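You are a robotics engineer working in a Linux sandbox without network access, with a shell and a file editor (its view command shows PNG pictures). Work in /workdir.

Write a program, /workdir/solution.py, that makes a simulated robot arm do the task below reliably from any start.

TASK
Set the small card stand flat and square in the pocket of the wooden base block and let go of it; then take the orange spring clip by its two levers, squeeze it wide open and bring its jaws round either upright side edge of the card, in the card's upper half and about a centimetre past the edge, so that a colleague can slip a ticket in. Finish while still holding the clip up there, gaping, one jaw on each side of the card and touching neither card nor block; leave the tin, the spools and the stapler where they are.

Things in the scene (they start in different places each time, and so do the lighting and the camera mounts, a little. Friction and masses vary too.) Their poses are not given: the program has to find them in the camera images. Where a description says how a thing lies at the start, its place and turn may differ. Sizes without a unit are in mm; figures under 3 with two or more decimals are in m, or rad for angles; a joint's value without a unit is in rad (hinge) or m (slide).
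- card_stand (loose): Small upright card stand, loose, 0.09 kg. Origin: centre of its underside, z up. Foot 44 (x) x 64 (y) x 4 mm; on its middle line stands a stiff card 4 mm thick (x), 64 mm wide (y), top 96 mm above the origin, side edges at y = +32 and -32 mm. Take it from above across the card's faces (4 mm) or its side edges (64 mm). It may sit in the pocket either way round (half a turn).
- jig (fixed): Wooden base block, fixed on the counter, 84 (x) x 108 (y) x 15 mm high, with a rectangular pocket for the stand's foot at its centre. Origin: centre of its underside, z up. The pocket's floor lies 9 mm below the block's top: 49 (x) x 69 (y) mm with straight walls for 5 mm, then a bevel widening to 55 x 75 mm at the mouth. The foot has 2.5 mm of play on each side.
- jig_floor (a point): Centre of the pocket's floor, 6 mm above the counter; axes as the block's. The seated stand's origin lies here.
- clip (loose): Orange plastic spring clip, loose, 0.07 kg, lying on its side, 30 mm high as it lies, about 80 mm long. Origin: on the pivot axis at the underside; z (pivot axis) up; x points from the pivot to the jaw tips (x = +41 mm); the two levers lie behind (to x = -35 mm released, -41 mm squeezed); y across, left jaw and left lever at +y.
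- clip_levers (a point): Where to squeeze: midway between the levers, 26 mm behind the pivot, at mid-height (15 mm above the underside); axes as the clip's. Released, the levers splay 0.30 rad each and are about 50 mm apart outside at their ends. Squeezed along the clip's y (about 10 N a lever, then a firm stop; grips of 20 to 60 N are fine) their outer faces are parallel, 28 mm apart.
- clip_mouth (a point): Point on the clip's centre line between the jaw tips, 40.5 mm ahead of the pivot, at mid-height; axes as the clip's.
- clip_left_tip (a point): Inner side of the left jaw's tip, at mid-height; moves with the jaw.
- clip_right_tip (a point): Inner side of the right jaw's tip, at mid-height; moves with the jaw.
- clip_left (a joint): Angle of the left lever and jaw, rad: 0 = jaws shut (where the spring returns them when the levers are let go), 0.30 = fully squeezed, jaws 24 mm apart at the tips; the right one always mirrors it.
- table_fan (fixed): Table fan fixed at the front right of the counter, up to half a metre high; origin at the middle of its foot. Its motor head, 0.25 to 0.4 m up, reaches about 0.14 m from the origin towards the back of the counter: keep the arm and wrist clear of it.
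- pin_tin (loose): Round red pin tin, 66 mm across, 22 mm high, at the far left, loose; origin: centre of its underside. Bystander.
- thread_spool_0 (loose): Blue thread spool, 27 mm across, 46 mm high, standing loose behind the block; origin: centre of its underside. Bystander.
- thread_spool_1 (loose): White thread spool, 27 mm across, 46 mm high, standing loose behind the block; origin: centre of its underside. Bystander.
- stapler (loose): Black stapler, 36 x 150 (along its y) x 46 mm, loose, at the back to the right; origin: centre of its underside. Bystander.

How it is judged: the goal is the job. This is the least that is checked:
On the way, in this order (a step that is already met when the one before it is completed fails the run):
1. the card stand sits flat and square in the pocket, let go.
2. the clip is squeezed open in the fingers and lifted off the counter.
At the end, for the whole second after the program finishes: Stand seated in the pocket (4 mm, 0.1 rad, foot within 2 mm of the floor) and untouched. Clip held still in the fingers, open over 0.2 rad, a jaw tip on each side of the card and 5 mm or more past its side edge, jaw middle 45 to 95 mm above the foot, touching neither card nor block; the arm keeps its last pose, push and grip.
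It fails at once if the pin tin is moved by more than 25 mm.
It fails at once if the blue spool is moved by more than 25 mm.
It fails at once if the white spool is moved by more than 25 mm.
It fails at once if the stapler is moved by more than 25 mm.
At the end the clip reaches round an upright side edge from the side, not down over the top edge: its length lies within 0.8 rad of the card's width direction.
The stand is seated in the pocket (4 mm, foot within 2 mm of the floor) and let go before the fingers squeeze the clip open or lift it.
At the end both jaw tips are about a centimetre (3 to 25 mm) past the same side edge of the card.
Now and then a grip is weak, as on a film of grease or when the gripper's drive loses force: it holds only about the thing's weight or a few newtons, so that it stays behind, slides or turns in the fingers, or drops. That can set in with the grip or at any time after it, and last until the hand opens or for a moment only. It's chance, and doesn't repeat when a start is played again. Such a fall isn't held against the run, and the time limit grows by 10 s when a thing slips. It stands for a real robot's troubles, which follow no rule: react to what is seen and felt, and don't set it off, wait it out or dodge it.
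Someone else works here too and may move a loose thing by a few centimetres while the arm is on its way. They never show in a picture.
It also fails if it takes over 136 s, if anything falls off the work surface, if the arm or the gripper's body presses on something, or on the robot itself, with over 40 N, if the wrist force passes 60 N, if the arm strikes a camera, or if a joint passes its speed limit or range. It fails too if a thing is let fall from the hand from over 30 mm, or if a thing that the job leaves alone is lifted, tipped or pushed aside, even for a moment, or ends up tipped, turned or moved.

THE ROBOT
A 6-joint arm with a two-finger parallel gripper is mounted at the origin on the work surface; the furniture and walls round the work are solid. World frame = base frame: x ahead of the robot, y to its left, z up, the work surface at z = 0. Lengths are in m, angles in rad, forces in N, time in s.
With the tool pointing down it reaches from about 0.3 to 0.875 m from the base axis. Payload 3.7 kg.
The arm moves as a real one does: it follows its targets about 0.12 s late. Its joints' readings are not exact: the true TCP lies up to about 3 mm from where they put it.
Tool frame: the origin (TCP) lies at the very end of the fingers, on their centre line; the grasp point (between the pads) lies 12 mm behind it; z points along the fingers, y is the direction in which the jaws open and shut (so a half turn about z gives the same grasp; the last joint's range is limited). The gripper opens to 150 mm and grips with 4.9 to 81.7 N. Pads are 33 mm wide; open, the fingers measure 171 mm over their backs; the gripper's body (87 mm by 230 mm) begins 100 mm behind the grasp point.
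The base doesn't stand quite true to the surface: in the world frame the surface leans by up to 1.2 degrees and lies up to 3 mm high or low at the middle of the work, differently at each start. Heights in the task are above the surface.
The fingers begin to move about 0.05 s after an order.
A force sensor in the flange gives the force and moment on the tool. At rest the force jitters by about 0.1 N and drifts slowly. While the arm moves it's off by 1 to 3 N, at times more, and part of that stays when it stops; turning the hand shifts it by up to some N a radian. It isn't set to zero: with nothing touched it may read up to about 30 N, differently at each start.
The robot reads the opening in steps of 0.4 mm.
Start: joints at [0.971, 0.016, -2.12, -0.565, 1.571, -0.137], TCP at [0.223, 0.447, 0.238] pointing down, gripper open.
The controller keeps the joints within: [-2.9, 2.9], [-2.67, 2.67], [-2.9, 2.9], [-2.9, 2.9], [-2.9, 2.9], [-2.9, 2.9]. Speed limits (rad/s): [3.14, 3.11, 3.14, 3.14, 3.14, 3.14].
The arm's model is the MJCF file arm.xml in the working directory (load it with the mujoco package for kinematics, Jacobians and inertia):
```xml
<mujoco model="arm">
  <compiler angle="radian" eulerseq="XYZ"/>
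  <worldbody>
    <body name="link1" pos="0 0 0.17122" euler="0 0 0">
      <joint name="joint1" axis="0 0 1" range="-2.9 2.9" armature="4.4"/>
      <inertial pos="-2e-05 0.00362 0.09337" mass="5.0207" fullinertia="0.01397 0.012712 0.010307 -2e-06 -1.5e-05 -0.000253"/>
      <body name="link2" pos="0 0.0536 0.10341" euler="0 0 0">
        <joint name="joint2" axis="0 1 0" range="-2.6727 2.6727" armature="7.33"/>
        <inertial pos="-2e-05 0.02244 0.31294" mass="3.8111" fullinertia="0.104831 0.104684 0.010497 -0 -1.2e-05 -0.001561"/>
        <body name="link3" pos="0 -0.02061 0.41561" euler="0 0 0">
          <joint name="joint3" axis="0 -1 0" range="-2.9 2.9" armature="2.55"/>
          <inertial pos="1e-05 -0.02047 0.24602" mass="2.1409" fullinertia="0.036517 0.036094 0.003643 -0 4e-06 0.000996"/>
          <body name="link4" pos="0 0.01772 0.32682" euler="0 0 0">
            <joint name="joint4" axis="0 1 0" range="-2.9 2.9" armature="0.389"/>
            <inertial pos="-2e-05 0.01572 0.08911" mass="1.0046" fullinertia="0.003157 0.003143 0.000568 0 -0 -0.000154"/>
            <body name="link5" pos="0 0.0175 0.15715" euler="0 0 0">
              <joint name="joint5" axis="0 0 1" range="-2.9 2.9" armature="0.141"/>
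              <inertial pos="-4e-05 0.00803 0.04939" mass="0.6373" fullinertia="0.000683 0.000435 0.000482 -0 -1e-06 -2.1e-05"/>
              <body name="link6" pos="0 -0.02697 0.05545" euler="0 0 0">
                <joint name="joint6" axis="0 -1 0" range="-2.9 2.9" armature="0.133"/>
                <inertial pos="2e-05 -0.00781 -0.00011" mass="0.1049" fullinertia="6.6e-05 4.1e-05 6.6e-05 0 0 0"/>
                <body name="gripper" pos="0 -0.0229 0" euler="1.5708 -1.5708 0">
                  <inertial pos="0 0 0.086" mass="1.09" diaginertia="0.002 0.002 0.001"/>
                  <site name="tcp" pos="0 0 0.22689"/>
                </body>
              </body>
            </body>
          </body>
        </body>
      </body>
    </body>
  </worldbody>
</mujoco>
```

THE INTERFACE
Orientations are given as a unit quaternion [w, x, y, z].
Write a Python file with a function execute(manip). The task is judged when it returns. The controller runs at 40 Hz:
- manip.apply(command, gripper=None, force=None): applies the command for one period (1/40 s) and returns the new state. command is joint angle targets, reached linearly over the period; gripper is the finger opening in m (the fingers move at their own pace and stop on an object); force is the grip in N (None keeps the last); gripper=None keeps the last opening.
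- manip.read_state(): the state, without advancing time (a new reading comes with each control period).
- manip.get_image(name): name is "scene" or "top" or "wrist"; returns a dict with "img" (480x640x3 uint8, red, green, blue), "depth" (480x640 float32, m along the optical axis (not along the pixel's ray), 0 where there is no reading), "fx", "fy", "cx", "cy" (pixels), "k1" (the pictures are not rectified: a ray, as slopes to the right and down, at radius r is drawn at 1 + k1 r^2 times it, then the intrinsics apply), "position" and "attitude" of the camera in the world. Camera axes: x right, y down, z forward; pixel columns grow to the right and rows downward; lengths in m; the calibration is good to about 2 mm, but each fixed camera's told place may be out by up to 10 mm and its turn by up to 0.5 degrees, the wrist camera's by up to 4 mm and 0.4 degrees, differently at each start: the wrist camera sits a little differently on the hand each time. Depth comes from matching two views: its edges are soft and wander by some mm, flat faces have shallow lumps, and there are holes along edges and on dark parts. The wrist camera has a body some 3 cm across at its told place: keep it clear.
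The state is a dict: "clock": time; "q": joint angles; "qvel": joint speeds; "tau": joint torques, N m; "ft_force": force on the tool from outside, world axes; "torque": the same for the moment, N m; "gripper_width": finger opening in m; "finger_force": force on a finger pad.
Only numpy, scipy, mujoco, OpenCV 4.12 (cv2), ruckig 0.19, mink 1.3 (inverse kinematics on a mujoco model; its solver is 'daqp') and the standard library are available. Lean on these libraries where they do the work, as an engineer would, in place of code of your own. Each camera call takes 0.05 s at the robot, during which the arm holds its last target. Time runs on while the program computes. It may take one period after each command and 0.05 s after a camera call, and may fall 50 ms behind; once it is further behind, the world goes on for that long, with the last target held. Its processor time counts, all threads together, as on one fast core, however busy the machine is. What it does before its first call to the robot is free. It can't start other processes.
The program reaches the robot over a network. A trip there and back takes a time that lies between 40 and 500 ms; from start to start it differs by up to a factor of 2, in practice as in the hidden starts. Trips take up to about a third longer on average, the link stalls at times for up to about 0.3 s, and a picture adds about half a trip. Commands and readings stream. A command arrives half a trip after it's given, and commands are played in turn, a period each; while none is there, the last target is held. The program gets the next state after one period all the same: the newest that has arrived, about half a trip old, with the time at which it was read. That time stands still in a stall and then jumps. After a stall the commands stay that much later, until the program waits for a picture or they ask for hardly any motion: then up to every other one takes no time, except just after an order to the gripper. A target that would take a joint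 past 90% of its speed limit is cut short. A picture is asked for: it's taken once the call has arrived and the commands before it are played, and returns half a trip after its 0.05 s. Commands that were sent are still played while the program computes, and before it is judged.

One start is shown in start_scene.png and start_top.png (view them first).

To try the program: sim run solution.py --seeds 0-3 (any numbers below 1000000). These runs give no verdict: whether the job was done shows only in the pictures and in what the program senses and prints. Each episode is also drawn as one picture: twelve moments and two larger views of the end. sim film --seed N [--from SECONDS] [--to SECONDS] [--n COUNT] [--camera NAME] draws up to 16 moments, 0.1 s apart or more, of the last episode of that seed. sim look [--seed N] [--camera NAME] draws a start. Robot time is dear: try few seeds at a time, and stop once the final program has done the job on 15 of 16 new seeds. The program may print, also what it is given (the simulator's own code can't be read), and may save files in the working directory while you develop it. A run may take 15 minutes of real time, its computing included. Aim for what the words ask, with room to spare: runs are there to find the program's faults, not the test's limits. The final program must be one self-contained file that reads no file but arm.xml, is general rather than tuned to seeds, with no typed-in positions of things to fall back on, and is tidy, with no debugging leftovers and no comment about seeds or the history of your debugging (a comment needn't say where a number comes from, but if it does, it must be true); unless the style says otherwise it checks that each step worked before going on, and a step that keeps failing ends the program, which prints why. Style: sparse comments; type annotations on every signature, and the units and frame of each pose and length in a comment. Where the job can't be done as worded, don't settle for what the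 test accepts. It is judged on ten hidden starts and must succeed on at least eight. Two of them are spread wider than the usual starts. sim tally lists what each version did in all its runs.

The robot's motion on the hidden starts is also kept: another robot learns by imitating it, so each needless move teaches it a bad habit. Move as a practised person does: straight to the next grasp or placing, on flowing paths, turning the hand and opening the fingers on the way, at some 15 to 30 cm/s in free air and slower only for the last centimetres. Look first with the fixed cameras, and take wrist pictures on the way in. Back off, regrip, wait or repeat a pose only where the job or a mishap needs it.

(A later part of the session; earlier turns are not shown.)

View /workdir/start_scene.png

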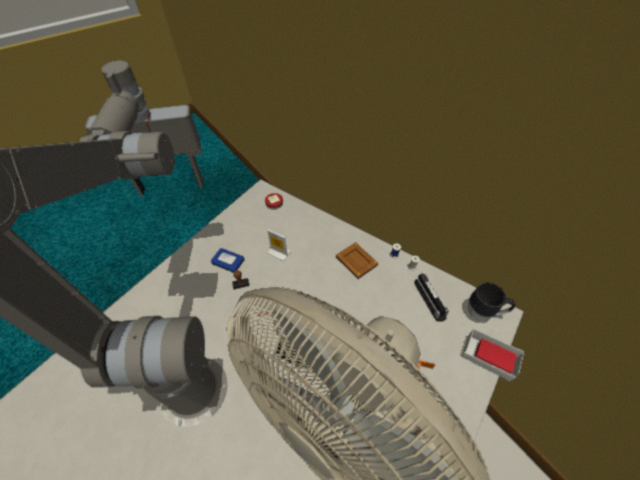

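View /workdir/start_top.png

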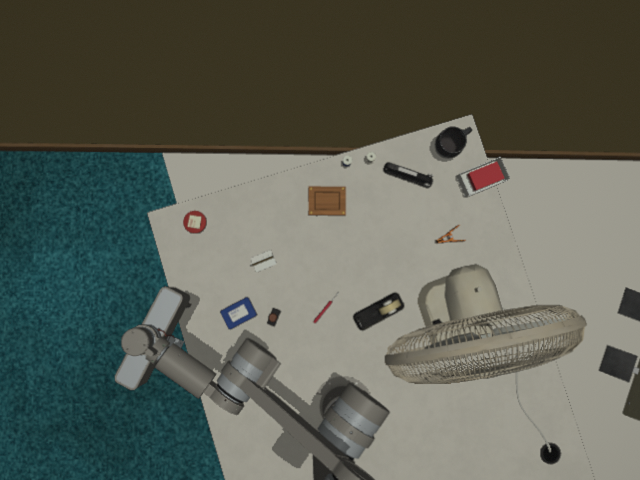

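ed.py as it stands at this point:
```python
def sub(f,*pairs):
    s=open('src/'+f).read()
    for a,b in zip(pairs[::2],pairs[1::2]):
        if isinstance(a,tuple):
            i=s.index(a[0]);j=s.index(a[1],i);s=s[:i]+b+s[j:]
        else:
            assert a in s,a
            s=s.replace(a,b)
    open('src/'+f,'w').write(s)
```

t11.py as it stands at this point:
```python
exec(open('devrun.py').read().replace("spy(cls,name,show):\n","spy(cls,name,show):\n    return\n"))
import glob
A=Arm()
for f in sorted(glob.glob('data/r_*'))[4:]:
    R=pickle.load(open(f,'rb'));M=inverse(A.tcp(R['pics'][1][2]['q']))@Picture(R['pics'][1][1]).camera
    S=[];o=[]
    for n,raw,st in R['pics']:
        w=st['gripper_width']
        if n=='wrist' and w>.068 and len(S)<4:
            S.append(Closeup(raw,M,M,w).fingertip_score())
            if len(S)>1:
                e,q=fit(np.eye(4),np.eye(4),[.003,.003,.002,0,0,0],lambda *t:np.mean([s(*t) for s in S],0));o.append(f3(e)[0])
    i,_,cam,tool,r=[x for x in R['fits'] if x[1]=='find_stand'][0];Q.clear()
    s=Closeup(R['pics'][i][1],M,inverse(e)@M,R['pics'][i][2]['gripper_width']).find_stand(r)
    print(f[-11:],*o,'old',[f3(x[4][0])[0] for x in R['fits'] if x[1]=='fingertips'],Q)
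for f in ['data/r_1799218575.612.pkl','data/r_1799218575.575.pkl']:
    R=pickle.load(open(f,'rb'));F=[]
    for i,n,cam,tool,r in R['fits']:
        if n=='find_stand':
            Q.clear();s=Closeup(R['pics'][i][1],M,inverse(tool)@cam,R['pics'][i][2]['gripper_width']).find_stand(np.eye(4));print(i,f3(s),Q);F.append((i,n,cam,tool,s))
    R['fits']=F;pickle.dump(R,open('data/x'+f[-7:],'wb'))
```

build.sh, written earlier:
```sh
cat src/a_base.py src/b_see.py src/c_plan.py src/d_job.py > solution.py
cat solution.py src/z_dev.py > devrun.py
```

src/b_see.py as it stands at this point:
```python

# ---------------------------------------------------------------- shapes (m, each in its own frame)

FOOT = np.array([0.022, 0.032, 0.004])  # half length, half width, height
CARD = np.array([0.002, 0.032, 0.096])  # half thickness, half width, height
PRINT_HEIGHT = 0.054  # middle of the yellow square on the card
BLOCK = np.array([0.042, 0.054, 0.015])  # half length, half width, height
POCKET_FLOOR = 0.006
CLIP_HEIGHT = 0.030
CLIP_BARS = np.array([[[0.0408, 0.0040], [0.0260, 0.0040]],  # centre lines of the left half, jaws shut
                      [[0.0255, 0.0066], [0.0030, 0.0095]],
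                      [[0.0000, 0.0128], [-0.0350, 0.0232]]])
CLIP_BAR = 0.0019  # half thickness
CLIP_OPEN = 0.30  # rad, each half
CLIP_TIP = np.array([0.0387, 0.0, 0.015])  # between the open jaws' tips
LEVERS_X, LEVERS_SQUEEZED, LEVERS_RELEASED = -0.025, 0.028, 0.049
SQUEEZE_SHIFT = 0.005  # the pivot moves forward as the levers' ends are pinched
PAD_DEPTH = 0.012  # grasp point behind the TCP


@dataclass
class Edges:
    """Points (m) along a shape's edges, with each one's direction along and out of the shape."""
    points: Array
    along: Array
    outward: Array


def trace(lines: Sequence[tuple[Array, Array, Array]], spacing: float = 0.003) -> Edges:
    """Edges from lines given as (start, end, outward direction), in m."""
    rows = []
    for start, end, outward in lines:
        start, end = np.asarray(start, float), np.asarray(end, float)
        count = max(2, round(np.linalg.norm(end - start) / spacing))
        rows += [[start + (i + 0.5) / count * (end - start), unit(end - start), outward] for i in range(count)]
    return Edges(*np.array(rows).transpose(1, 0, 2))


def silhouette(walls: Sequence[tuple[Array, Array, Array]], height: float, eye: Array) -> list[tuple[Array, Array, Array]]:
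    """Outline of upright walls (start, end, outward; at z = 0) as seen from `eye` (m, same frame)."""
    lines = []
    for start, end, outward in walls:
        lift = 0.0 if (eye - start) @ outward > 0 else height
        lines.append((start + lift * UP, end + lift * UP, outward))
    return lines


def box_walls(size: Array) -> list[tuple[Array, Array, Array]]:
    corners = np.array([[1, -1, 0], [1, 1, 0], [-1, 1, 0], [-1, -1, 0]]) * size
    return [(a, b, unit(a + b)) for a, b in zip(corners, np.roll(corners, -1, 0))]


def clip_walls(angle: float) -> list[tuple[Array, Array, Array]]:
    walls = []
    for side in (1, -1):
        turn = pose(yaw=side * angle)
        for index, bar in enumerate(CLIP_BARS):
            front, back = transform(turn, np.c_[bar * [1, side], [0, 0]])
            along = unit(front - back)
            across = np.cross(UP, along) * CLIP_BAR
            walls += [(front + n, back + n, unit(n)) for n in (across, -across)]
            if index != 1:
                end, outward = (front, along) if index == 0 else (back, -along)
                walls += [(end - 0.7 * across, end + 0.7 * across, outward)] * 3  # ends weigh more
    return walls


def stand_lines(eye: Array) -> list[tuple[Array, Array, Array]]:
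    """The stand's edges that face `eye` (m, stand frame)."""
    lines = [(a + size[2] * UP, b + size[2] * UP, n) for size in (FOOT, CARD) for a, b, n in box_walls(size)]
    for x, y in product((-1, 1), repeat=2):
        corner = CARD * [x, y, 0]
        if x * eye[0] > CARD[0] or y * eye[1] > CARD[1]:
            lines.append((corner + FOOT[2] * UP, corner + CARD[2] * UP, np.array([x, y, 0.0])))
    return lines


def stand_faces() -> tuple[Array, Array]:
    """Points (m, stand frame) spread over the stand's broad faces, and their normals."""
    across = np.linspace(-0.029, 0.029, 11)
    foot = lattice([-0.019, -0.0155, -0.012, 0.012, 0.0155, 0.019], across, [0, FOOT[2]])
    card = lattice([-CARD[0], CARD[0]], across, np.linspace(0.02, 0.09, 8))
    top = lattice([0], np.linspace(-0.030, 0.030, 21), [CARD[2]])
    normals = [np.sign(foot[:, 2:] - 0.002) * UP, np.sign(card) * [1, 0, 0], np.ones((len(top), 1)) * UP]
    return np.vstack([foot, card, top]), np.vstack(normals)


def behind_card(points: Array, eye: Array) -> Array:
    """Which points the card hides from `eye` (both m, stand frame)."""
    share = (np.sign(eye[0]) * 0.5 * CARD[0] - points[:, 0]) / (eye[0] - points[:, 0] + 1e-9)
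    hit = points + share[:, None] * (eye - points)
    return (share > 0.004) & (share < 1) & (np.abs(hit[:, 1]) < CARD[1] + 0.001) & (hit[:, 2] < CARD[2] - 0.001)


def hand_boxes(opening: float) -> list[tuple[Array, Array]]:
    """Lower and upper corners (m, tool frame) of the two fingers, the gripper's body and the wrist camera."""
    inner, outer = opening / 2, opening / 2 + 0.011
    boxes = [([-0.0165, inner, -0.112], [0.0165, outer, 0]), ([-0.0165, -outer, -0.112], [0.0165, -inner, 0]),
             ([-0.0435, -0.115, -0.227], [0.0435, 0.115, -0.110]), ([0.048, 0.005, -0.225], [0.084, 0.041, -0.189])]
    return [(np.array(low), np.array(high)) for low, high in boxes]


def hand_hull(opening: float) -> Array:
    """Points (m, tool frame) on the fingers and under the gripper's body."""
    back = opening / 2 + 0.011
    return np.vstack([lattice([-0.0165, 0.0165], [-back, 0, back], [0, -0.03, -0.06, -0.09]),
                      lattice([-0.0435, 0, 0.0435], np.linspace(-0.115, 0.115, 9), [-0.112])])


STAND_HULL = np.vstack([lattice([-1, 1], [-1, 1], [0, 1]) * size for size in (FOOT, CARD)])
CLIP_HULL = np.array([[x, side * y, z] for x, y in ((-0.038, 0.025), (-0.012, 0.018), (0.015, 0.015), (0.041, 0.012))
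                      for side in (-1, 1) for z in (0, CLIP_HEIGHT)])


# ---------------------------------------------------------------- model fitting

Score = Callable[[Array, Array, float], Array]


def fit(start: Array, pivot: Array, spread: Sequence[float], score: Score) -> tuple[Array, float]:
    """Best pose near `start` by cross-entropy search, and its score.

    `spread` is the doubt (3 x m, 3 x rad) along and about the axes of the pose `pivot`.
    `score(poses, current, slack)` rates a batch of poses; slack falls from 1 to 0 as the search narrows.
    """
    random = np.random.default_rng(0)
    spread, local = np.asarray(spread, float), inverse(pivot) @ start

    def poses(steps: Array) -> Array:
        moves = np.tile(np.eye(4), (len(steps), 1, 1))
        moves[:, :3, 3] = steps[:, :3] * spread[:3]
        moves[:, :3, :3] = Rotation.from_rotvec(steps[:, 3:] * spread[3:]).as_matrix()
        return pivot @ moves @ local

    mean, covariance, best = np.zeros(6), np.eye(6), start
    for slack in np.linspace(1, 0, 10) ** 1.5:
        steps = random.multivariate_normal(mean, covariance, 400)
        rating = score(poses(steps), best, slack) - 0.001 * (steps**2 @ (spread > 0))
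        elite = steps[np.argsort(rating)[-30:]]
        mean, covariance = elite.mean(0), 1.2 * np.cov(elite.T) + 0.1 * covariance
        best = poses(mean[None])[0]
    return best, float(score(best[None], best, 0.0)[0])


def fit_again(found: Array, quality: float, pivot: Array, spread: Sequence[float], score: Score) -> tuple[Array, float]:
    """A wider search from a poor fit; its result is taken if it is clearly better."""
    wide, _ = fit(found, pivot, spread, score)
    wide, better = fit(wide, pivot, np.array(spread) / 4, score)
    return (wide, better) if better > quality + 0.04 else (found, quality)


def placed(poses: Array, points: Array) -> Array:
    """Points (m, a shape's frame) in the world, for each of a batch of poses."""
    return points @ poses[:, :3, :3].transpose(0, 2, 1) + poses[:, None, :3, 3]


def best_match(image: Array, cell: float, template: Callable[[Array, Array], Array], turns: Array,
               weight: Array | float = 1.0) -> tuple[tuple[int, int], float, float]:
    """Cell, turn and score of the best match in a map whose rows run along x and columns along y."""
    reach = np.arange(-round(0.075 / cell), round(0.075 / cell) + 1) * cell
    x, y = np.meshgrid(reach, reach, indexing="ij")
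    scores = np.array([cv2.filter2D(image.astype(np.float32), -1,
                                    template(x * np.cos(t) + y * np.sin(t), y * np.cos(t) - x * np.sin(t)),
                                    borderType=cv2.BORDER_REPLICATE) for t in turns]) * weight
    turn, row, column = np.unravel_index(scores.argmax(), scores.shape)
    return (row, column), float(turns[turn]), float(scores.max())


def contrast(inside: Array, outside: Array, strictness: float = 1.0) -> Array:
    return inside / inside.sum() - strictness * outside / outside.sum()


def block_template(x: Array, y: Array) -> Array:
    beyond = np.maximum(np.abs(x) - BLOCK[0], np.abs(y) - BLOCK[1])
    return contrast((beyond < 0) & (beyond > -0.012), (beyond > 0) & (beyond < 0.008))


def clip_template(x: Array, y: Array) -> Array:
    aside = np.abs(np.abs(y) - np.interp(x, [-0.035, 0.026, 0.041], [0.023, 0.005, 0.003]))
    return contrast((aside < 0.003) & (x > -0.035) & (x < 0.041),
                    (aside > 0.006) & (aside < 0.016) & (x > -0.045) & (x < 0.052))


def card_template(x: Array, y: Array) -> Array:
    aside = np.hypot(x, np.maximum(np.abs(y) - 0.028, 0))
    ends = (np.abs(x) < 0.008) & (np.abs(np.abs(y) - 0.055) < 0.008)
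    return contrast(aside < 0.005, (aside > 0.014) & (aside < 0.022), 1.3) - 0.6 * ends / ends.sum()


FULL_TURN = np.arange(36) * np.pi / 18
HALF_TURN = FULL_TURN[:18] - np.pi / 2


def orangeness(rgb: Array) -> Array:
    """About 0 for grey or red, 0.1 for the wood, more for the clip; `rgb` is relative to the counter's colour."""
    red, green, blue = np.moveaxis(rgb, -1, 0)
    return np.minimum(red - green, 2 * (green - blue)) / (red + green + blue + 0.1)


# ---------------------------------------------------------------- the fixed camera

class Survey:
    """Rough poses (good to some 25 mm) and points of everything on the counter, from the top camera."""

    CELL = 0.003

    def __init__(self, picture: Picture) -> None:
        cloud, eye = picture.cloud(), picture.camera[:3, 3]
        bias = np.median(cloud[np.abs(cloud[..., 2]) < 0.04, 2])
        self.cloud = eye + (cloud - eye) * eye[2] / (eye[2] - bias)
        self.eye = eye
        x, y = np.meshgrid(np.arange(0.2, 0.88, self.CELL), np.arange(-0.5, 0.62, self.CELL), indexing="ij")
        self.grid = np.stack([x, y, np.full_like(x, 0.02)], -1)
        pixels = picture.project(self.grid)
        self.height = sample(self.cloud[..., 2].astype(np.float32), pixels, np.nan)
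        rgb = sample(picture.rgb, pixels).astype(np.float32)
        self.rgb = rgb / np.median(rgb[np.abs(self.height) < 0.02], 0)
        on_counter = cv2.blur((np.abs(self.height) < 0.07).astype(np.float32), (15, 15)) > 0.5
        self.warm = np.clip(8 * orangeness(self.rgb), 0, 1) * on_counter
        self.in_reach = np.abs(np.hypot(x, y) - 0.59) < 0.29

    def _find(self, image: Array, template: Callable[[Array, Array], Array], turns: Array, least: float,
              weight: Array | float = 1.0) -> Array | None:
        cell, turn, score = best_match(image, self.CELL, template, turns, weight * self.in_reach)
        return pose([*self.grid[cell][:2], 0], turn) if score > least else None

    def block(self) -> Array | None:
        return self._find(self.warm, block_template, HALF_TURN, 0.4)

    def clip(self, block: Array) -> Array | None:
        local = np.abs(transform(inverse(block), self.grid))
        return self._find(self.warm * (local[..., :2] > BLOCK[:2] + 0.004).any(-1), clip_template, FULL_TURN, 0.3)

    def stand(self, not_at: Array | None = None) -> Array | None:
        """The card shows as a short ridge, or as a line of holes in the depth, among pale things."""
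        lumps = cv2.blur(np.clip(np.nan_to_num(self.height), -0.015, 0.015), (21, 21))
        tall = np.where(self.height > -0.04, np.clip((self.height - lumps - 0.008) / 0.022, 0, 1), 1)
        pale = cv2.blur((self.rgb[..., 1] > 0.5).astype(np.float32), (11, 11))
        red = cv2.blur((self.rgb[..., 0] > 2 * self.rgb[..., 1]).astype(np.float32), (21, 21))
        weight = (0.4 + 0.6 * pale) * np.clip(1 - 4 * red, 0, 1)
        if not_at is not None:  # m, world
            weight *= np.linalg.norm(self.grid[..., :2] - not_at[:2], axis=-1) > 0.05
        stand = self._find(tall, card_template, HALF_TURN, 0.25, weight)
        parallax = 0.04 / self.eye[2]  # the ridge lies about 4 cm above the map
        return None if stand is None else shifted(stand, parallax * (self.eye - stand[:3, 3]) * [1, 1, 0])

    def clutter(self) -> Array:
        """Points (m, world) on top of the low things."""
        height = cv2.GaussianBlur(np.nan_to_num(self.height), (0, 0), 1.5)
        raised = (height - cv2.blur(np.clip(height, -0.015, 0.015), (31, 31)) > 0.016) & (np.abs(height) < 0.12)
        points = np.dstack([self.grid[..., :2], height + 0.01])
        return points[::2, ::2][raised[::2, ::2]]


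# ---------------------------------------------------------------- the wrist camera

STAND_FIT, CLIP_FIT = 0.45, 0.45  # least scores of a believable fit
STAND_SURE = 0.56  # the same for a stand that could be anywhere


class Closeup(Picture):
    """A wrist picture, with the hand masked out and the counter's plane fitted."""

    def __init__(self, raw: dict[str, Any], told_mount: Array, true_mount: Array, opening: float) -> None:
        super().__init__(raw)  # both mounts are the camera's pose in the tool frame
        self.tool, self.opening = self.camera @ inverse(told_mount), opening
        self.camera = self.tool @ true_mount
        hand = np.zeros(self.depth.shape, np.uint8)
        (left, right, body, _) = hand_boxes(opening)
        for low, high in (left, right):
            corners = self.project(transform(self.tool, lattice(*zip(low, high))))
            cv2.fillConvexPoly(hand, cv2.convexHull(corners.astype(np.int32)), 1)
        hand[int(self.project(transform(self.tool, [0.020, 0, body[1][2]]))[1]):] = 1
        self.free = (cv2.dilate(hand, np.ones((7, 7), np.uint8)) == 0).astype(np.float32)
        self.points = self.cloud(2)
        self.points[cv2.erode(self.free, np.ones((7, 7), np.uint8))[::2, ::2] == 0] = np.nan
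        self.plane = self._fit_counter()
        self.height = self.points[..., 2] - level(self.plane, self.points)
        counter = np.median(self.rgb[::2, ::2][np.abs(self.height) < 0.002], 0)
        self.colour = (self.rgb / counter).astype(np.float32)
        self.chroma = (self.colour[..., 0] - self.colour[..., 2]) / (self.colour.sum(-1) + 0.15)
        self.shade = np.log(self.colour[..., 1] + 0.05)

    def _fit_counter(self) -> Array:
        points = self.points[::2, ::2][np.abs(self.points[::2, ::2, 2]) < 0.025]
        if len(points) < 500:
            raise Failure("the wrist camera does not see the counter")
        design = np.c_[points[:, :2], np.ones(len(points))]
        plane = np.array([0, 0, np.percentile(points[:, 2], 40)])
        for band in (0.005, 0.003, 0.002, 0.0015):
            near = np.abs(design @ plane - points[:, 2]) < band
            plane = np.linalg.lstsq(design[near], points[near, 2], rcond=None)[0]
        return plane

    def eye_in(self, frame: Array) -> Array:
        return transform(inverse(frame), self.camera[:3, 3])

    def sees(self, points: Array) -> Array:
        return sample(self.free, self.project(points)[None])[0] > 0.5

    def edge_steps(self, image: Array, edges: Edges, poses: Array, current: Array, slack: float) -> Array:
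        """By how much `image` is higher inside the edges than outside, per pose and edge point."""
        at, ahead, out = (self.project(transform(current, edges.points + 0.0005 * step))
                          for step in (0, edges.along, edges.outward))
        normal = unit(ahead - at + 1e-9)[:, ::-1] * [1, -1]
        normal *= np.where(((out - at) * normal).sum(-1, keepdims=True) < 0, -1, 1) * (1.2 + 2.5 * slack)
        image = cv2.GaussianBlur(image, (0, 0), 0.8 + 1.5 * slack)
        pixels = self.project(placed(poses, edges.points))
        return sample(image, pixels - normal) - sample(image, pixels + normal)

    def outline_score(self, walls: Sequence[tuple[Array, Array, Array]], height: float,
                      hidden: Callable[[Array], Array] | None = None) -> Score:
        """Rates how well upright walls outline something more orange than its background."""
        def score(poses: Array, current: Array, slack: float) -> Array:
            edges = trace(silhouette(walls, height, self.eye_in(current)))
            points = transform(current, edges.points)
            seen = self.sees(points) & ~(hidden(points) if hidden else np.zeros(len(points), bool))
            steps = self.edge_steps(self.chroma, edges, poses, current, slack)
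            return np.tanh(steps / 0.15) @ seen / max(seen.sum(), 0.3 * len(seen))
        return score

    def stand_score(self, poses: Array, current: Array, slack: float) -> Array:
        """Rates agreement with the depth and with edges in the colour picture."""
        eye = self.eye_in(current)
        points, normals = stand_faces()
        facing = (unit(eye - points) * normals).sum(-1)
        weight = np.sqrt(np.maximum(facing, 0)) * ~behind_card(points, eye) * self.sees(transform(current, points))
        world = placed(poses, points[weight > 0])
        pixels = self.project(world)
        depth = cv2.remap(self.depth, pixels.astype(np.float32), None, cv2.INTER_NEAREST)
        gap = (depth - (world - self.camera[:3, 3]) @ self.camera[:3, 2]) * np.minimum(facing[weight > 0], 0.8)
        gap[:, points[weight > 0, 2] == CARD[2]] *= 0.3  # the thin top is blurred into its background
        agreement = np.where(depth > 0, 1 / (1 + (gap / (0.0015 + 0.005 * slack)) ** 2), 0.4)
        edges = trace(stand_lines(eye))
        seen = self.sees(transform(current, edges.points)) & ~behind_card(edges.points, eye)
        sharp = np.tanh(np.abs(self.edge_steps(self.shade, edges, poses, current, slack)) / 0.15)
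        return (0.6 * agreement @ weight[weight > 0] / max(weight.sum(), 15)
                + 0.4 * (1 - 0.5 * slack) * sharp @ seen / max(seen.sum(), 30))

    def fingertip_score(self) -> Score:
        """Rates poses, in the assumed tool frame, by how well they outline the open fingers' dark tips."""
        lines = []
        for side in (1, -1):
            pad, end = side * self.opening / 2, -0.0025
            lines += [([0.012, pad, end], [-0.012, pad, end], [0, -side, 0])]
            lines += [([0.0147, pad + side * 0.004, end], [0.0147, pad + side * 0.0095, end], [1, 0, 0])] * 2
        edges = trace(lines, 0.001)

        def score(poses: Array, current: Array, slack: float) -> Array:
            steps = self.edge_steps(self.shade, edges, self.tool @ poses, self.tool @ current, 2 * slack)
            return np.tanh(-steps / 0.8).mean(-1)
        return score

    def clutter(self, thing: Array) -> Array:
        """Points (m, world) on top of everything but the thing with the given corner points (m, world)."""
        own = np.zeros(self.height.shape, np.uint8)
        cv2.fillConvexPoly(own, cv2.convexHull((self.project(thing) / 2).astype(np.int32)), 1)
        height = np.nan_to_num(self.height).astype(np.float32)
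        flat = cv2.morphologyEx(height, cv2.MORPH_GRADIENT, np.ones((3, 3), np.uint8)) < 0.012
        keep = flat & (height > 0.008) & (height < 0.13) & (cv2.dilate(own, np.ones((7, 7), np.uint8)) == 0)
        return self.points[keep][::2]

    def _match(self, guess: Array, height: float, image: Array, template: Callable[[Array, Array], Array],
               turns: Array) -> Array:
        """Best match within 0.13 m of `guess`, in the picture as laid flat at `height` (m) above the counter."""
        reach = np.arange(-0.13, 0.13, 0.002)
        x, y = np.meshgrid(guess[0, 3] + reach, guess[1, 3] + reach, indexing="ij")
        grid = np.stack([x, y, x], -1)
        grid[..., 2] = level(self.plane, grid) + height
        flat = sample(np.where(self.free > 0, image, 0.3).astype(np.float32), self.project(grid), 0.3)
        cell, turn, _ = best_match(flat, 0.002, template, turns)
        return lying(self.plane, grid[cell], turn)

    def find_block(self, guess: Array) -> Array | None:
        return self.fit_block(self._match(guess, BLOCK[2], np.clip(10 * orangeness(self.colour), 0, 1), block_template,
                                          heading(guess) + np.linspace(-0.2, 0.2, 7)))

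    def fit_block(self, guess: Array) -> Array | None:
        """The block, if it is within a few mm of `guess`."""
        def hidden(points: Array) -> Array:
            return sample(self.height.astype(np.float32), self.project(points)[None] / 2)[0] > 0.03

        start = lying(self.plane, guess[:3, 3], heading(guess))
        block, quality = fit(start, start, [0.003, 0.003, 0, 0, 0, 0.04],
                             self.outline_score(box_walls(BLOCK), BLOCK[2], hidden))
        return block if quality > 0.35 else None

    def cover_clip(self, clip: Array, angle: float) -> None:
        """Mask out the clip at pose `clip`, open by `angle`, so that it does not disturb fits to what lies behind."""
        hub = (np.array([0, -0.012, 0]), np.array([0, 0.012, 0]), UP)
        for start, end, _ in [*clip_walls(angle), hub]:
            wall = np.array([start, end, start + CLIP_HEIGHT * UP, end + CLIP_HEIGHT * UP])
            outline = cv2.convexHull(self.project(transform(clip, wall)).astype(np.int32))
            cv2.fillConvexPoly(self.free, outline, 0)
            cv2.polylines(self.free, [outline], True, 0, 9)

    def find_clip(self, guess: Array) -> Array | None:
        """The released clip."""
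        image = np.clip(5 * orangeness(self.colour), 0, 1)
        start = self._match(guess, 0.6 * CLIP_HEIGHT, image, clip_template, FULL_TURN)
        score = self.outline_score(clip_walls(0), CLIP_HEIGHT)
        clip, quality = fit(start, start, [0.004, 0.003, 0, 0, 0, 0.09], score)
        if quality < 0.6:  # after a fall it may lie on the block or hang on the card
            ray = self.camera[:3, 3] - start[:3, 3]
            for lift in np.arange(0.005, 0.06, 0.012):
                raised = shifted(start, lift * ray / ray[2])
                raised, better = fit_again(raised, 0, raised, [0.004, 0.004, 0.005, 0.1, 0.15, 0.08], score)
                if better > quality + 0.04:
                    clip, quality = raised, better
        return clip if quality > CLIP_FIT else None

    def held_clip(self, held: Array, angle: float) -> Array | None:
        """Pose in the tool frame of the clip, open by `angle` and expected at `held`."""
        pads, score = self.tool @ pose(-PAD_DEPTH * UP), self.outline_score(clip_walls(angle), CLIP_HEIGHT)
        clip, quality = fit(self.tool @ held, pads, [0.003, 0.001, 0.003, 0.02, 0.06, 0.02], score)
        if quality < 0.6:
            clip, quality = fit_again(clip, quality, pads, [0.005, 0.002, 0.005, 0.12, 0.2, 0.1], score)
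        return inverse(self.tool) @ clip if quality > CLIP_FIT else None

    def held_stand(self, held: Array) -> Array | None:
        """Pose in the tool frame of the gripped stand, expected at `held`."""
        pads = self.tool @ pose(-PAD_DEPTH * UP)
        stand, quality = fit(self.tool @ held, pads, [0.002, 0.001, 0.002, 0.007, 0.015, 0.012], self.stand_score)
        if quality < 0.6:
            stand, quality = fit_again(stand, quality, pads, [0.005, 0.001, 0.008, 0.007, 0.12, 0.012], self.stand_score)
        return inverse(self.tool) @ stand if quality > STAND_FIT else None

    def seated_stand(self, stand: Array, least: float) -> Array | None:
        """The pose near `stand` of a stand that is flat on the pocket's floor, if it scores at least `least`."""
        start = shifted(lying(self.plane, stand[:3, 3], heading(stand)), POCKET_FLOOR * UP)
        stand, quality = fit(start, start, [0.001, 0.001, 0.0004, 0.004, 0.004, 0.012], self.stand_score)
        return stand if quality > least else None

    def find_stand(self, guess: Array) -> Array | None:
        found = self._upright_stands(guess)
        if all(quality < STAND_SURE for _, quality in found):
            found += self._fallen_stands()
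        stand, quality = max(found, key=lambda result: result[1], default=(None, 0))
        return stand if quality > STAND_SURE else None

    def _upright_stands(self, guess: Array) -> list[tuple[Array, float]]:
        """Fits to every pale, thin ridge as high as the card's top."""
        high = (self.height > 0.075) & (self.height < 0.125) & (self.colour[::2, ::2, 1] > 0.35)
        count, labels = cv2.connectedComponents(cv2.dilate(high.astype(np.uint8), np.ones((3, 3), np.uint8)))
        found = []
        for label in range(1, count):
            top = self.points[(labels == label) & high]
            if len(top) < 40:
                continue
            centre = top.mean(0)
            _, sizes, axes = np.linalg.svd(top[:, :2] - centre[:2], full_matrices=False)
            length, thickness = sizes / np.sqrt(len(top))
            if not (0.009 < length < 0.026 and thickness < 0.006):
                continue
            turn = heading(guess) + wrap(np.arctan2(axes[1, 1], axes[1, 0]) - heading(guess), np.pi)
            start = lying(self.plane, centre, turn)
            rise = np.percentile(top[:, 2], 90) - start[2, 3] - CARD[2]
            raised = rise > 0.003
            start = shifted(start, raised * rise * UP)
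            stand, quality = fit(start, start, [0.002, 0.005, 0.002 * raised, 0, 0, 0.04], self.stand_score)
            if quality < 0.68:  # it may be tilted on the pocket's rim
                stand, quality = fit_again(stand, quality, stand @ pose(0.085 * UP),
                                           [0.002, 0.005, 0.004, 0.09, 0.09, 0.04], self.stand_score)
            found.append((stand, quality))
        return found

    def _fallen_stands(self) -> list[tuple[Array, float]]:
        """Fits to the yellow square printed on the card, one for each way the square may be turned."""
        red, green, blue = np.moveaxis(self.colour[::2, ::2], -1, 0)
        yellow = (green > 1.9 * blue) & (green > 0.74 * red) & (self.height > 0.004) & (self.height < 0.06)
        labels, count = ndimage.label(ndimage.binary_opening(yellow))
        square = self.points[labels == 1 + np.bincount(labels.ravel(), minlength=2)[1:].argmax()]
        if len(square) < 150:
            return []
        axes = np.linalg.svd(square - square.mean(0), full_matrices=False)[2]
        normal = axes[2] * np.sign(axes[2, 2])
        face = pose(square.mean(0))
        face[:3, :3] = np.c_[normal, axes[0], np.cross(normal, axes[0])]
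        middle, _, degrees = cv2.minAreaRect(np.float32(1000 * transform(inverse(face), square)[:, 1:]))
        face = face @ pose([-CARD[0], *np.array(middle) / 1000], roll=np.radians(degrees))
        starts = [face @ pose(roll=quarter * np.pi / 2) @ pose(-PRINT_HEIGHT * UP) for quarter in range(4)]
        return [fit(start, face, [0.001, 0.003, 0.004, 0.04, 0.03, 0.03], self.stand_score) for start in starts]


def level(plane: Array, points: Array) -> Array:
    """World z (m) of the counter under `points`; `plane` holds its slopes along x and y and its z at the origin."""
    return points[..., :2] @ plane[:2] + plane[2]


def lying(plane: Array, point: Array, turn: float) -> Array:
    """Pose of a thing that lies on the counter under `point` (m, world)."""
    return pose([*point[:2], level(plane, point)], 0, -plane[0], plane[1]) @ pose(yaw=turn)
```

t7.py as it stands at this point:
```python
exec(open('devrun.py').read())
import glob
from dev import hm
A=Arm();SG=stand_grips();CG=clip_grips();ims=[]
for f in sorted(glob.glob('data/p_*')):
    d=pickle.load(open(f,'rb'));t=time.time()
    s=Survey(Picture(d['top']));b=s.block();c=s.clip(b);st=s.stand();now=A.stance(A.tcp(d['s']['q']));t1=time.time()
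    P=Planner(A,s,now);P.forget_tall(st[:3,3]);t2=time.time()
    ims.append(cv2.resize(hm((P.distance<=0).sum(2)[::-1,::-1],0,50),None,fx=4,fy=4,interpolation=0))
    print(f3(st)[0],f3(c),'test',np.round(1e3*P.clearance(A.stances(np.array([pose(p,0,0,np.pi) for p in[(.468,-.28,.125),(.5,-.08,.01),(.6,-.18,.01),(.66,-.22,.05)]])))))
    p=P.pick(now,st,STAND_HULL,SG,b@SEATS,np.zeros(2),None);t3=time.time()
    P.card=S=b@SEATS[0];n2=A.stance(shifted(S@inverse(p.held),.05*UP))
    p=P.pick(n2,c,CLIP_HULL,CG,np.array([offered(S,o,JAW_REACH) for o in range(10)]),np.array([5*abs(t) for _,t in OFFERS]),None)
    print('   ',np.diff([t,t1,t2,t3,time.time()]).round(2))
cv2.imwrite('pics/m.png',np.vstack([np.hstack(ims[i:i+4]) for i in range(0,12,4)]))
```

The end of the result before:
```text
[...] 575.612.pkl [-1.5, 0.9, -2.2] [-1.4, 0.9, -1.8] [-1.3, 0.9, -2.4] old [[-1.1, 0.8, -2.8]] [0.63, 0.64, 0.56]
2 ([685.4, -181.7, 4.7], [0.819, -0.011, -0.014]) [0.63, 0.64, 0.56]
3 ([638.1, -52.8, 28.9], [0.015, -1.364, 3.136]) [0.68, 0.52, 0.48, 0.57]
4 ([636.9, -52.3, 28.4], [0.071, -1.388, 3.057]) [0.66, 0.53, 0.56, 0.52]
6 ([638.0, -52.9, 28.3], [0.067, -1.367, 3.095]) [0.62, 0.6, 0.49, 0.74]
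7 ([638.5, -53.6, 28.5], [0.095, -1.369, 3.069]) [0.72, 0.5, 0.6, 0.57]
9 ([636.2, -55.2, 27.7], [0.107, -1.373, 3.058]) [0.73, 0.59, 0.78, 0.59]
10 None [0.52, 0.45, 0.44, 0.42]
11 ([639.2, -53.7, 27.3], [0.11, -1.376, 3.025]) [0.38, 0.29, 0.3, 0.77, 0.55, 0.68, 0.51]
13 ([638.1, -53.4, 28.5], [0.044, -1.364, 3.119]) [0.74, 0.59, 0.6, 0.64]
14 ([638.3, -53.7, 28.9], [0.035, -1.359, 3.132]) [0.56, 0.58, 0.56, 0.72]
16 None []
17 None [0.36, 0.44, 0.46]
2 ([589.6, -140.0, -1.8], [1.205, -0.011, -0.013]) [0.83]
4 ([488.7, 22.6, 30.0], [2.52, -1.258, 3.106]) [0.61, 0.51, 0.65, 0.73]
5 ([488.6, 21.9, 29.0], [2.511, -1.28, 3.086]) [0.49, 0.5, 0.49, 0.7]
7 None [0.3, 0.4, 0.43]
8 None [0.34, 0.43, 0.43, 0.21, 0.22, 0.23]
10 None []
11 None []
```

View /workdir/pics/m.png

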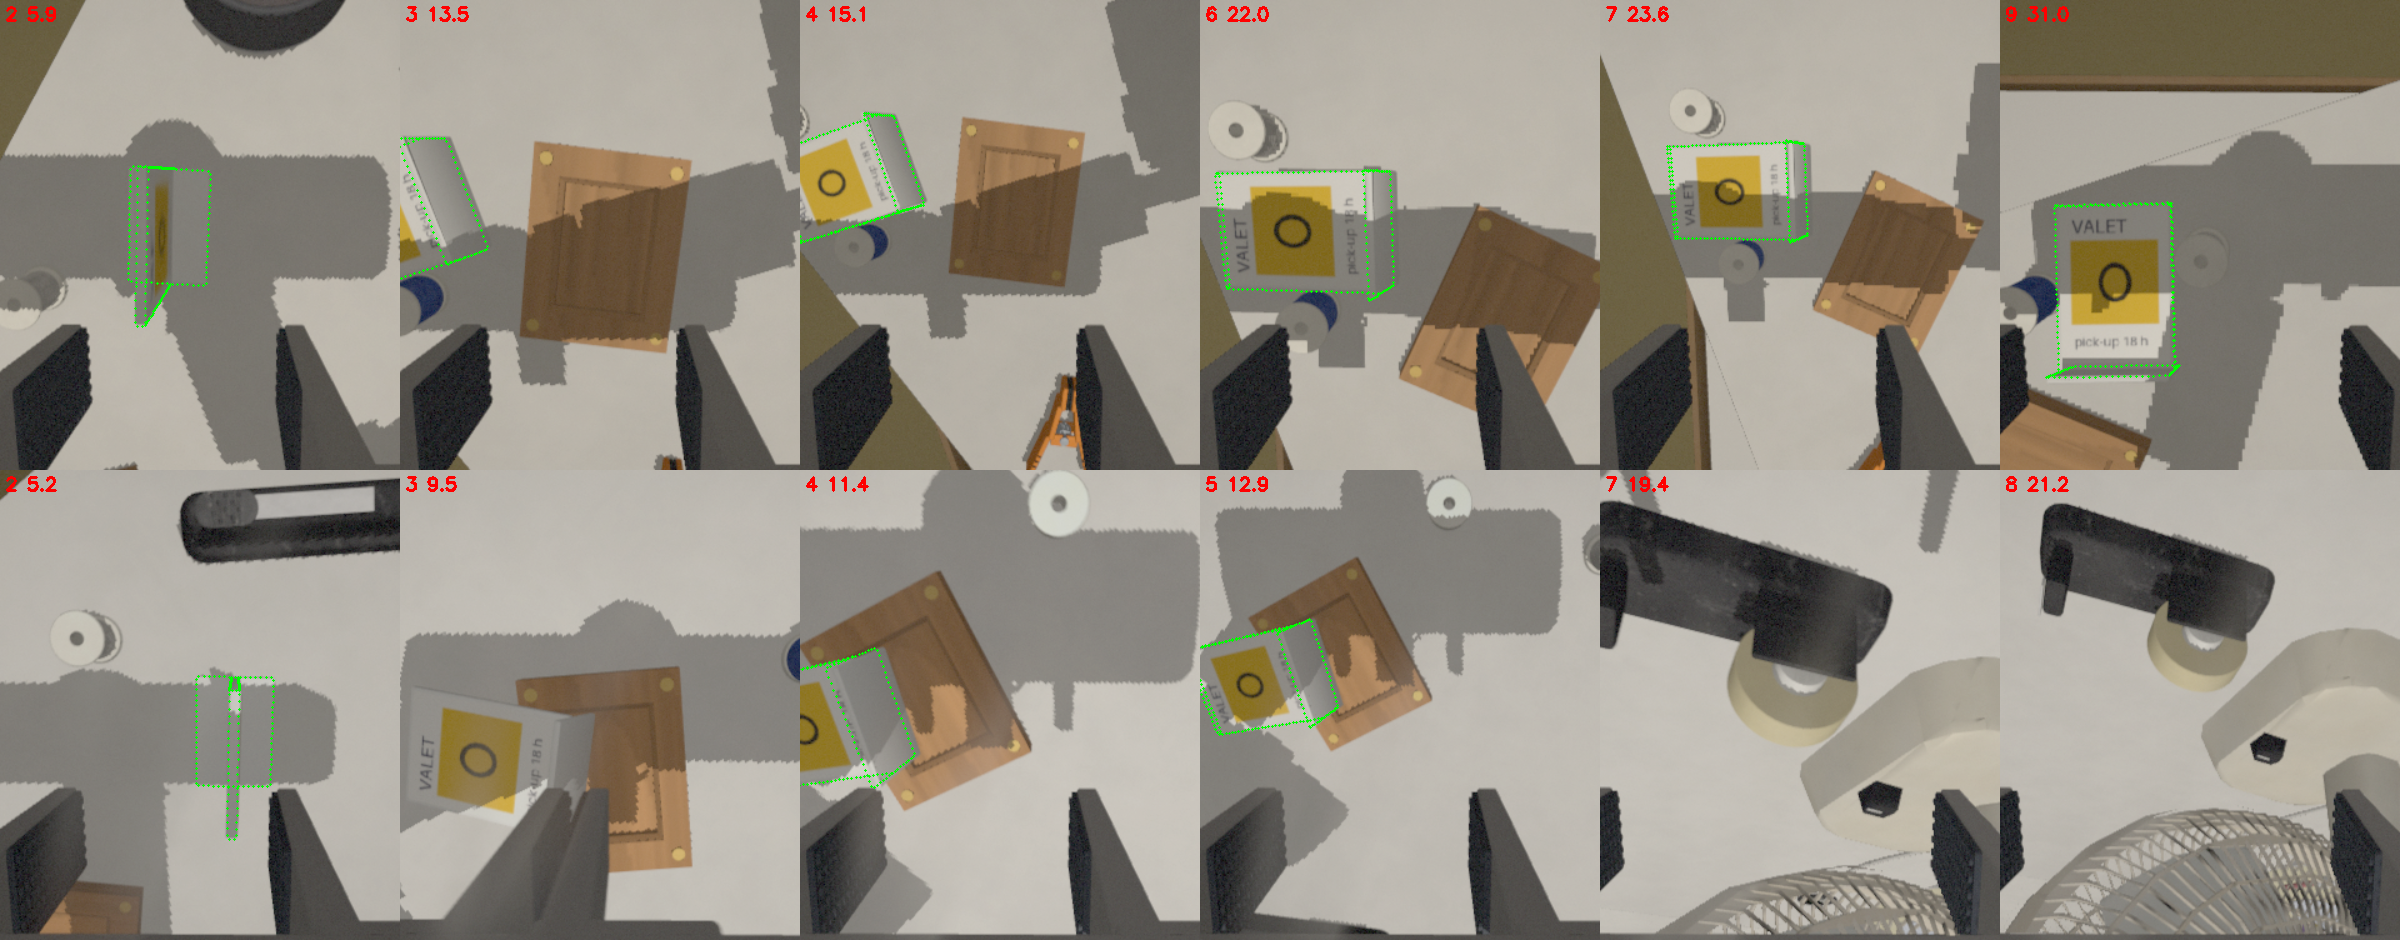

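```bash
cd /workdir; python - <<'E'
from ed import sub
sub('b_see.py',
"        edges = trace(lines, 0.001)\n","        edges, unlike_finger = trace(lines, 0.001), self.shade + 2.5 * np.abs(self.chroma)\n",
"self.edge_steps(self.shade, edges, self.tool @","self.edge_steps(unlike_finger, edges, self.tool @",
"the open fingers' dark tips","the open fingers' dark grey tips",
"if not (0.009 < length < 0.026 and thickness < 0.006):","if not (0.009 < length < 0.026 and thickness < 0.006) or np.linalg.norm((centre - guess[:3, 3])[:2]) > 0.16:")
E
sh build.sh; sed -i '/^for f in \[/,$d' t11.py; python t11.py
```

```text
145.584.pkl [-0.3, -2.5, -0.8] [-0.3, -2.5, -0.9] [-0.3, -2.5, -1.0] old [[-0.4, -2.5, -1.1]] [0.77]
146.192.pkl [4.4, 1.3, 1.1] [4.4, 1.3, 1.0] [4.4, 1.3, 1.2] old [[4.6, 1.2, 0.4]] [0.75]
146.332.pkl [0.8, 1.3, -2.8] [0.9, 1.3, -3.0] [0.8, 1.3, -2.8] old [[0.7, 1.3, -2.2]] [0.75]
146.405.pkl [2.1, 0.2, 2.6] [2.2, 0.2, 2.5] [2.1, 0.2, 2.5] old [[2.2, 0.2, 2.2]] [0.84]
199.531.pkl [0.9, -0.6, -1.3] [0.8, -0.7, -1.3] [0.8, -0.7, -1.2] old [[0.9, -0.7, -1.4]] [0.7]
201.182.pkl [0.1, -0.8, -0.6] [0.1, -0.9, -0.6] [0.2, -0.9, -0.7] old [[0.1, -0.9, -0.3]] [0.78]
205.181.pkl [1.6, 2.1, -1.3] [1.7, 2.0, -1.4] [1.6, 2.0, -1.3] old [[1.7, 2.1, -2.0], [0.6, 0.1, -1.8], [-0.0, -0.1, 0.5]] [0.76]
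225.760.pkl [-0.6, -2.5, 1.5] [-0.7, -2.5, 1.5] [-0.7, -2.5, 1.5] old [[-0.6, -2.4, 1.1]] [0.8]
563.703.pkl [1.4, 0.2, -2.0] [1.4, 0.2, -2.0] [1.3, 0.2, -1.8] old [[1.4, 0.2, -2.3]] [0.69]
666.240.pkl [0.8, 1.3, -2.8] [0.8, 1.3, -2.9] [0.8, 1.3, -2.9] old [[0.7, 1.3, -2.2]] [0.75]
725.675.pkl [-0.6, -2.5, 1.5] [-0.6, -2.5, 1.4] [-0.6, -2.5, 1.4] old [[-0.6, -2.5, 1.1]] [0.81]
009.928.pkl [1.3, 0.2, -1.8] [1.1, 0.2, -1.5] [1.4, 0.2, -1.9] old [[1.4, 0.2, -2.2]] [0.69]
010.576.pkl [2.5, -0.2, -2.9] [2.5, -0.2, -2.9] [2.4, -0.3, -2.7] old [[2.5, -0.3, -3.0]] [0.72]
145.452.pkl [1.6, 2.6, -1.9] [1.6, 2.5, -1.8] [1.6, 2.5, -1.8] old [[1.4, 2.4, -1.5], [0.2, 0.1, -0.4], [-0.1, 0.0, 0.2]] [0.74]
145.493.pkl [-0.1, 1.1, -0.9] [-0.2, 1.1, -1.0] [-0.2, 1.0, -1.0] old [[-0.1, 1.1, -1.2]] [0.83]
381.563.pkl [1.5, -3.5, -2.7] [1.5, -3.5, -2.7] [1.5, -3.5, -2.7] old [[1.3, -3.9, -1.8], [0.2, 0.3, -1.0]] [0.77]
477.280.pkl [0.5, -0.8, -1.4] [2.9, -0.6, -1.5] [3.2, -0.5, -1.5] old [[-1.2, -1.7, 2.3], [4.5, 1.4, -4.0]] [0.76]
477.355.pkl [-0.9, -0.3, -2.3] [-0.9, -0.3, -2.3] [-0.9, -0.3, -2.3] old [[-0.9, -0.3, -2.5]] [0.8]
575.575.pkl [0.7, -1.8, -0.2] [0.9, -1.8, -0.3] [0.8, -1.8, -0.3] old [[0.7, -1.8, -0.5]] [0.82]
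575.612.pkl [-1.1, 0.9, -2.6] [-1.1, 0.9, -2.5] [-1.2, 0.8, -2.3] old [[-1.1, 0.8, -2.8]] [0.63, 0.64, 0.56]
```

```bash
cd /workdir; cat > t12.py <<'E'
exec(open('solution.py').read())
import pickle
A=Arm();R=pickle.load(open('data/r_1799218477.280.pkl','rb'));M=inverse(A.tcp(R['pics'][1][2]['q']))@Picture(R['pics'][1][1]).camera
S=[Closeup(raw,M,M,st['gripper_width']).fingertip_score() for n,raw,st in R['pics'][1:3]]
for s in S: print([round(float(s(pose([x/1e3,-.0005,-.0015])[None],pose([x/1e3,-.0005,-.0015]),0)[0]),2) for x in np.arange(-2,6,.5)])
cv2.imwrite('pics/m.png',cv2.resize(np.hstack([(255*(R['pics'][i][1]['img'][200:380,20:520,::-1]/255)**.6).astype(np.uint8) for i in(1,2)]),None,fx=2,fy=2))
E
python t12.py; mk(){ (cat devrun.py; echo "FAULT=$2"; cat src/z_fault.py) > $1; }; mk f3.py "(16.,75,dict(gripper=.012),10)"; sim run f3.py --seeds 18,19 | grep -v -e is_seated
```

View /workdir/pics/m.png

```text
[0.58, 0.58, 0.59, 0.62, 0.64, 0.64, 0.62, 0.61, 0.62, 0.67, 0.75, 0.77, 0.71, 0.61, 0.55, 0.54]
[0.32, 0.33, 0.32, 0.32, 0.31, 0.31, 0.3, 0.28, 0.27, 0.29, 0.3, 0.3, 0.31, 0.3, 0.26, 0.24]
seed 18: ran (15.19 s, 1.27 s of it while the program computed)
  peaks (forces smoothed over 0.04 s; joint_speed as a share of its limit): {'wrist_N': 4.86, 'joint_speed': 0.54}; upsets: ['card_stand was moved 35 mm at 5.0 s']
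  printed:
    data/r_1799219037.188.pkl
       pick ([-1.571, 0.0, -0.0], np.int64(0), np.float64(0.044), [38.0, 25.0, 72.0]) 
       look [-1.1, 0.9, -2.6] [0.87]
       find_stand (([685.5, -181.5, 4.9], [0.818, -0.01, -0.013]), 'd', [26.7, 3.5, 4.9]) [0.63, 0.55, 0.55]
       pick ([-1.571, 0.0, -0.0], np.int64(0), np.float64(0.044), [51.0, 43.0, 72.0]) 
       grip (True, 8.4083, 0.0049, 16.0) 
       INJECT {'gripper': 0.012}
       STOP 10.1833 0.012002 0.0 [-0.6 -9.5  1.2] [ 0.572  0.013  0.1   -0.     0.    -1.     1.823]
     10.2 s: the stand is not held as it should be
       STOP 10.5667 0.000353 0.0 [-0.5 -8.9  0. ] [ 0.572  0.013  0.116  0.    -0.    -1.     1.82 ]
       pick ([-1.571, 0.0, -0.0], np.int64(0), np.float64(0.044), [82.0, 69.0, 72.0]) 
       look [-1.2, 0.8, -2.2] [0.82]
       find_stand (([629.2, -46.4, 27.1], [2.775, -1.236, 0.026]), 'd', [50.9, -50.7, 24.3]) [0.79, 0.46, 0.69, 0.58]
    Giving up: there is no grip that keeps the arm in reach and clear of the fan
seed 19: ran (13.77 s, 1.4 s of it while the program computed)
  peaks (forces smoothed over 0.04 s; joint_speed as a share of its limit): {'wrist_N': 5.88, 'joint_speed': 0.54}
  printed:
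    data/r_1799219037.115.pkl
       pick ([-1.571, 0.0, -0.0], np.int64(1), np.float64(0.044), [36.0, 39.0, 22.0]) 
       look [0.6, -1.8, -0.2] [0.8]
       find_stand (([589.6, -139.7, -1.5], [1.199, -0.011, -0.013]), 'd', [-11.0, -16.2, -1.5]) [0.81]
       pick ([-1.571, 0.0, 0.0], np.int64(1), np.float64(0.044), [31.0, 43.0, 26.0]) 
       grip (True, 7.375, 0.0049, 16.0) 
       INJECT {'gripper': 0.012}
      9.5 s: the stand is not held as it should be
       pick ([-1.571, 0.175, 0.0], np.int64(1), np.float64(0.044), [62.0, 65.0, 62.0]) 
       look [0.9, -1.8, -0.3] [0.81]
       find_stand (([489.1, 22.3, 30.0], [2.517, -1.264, 3.101]), 'd', [-34.9, 51.8, 31.3]) [0.61, 0.48, 0.65, 0.73]
    Giving up: there is no grip that keeps the arm in reach and clear of the fan
seed 18 drawn, picture: /workdir/pics/film_41_18.png
seed 19 drawn, picture: /workdir/pics/film_41_19.png
2 run
```

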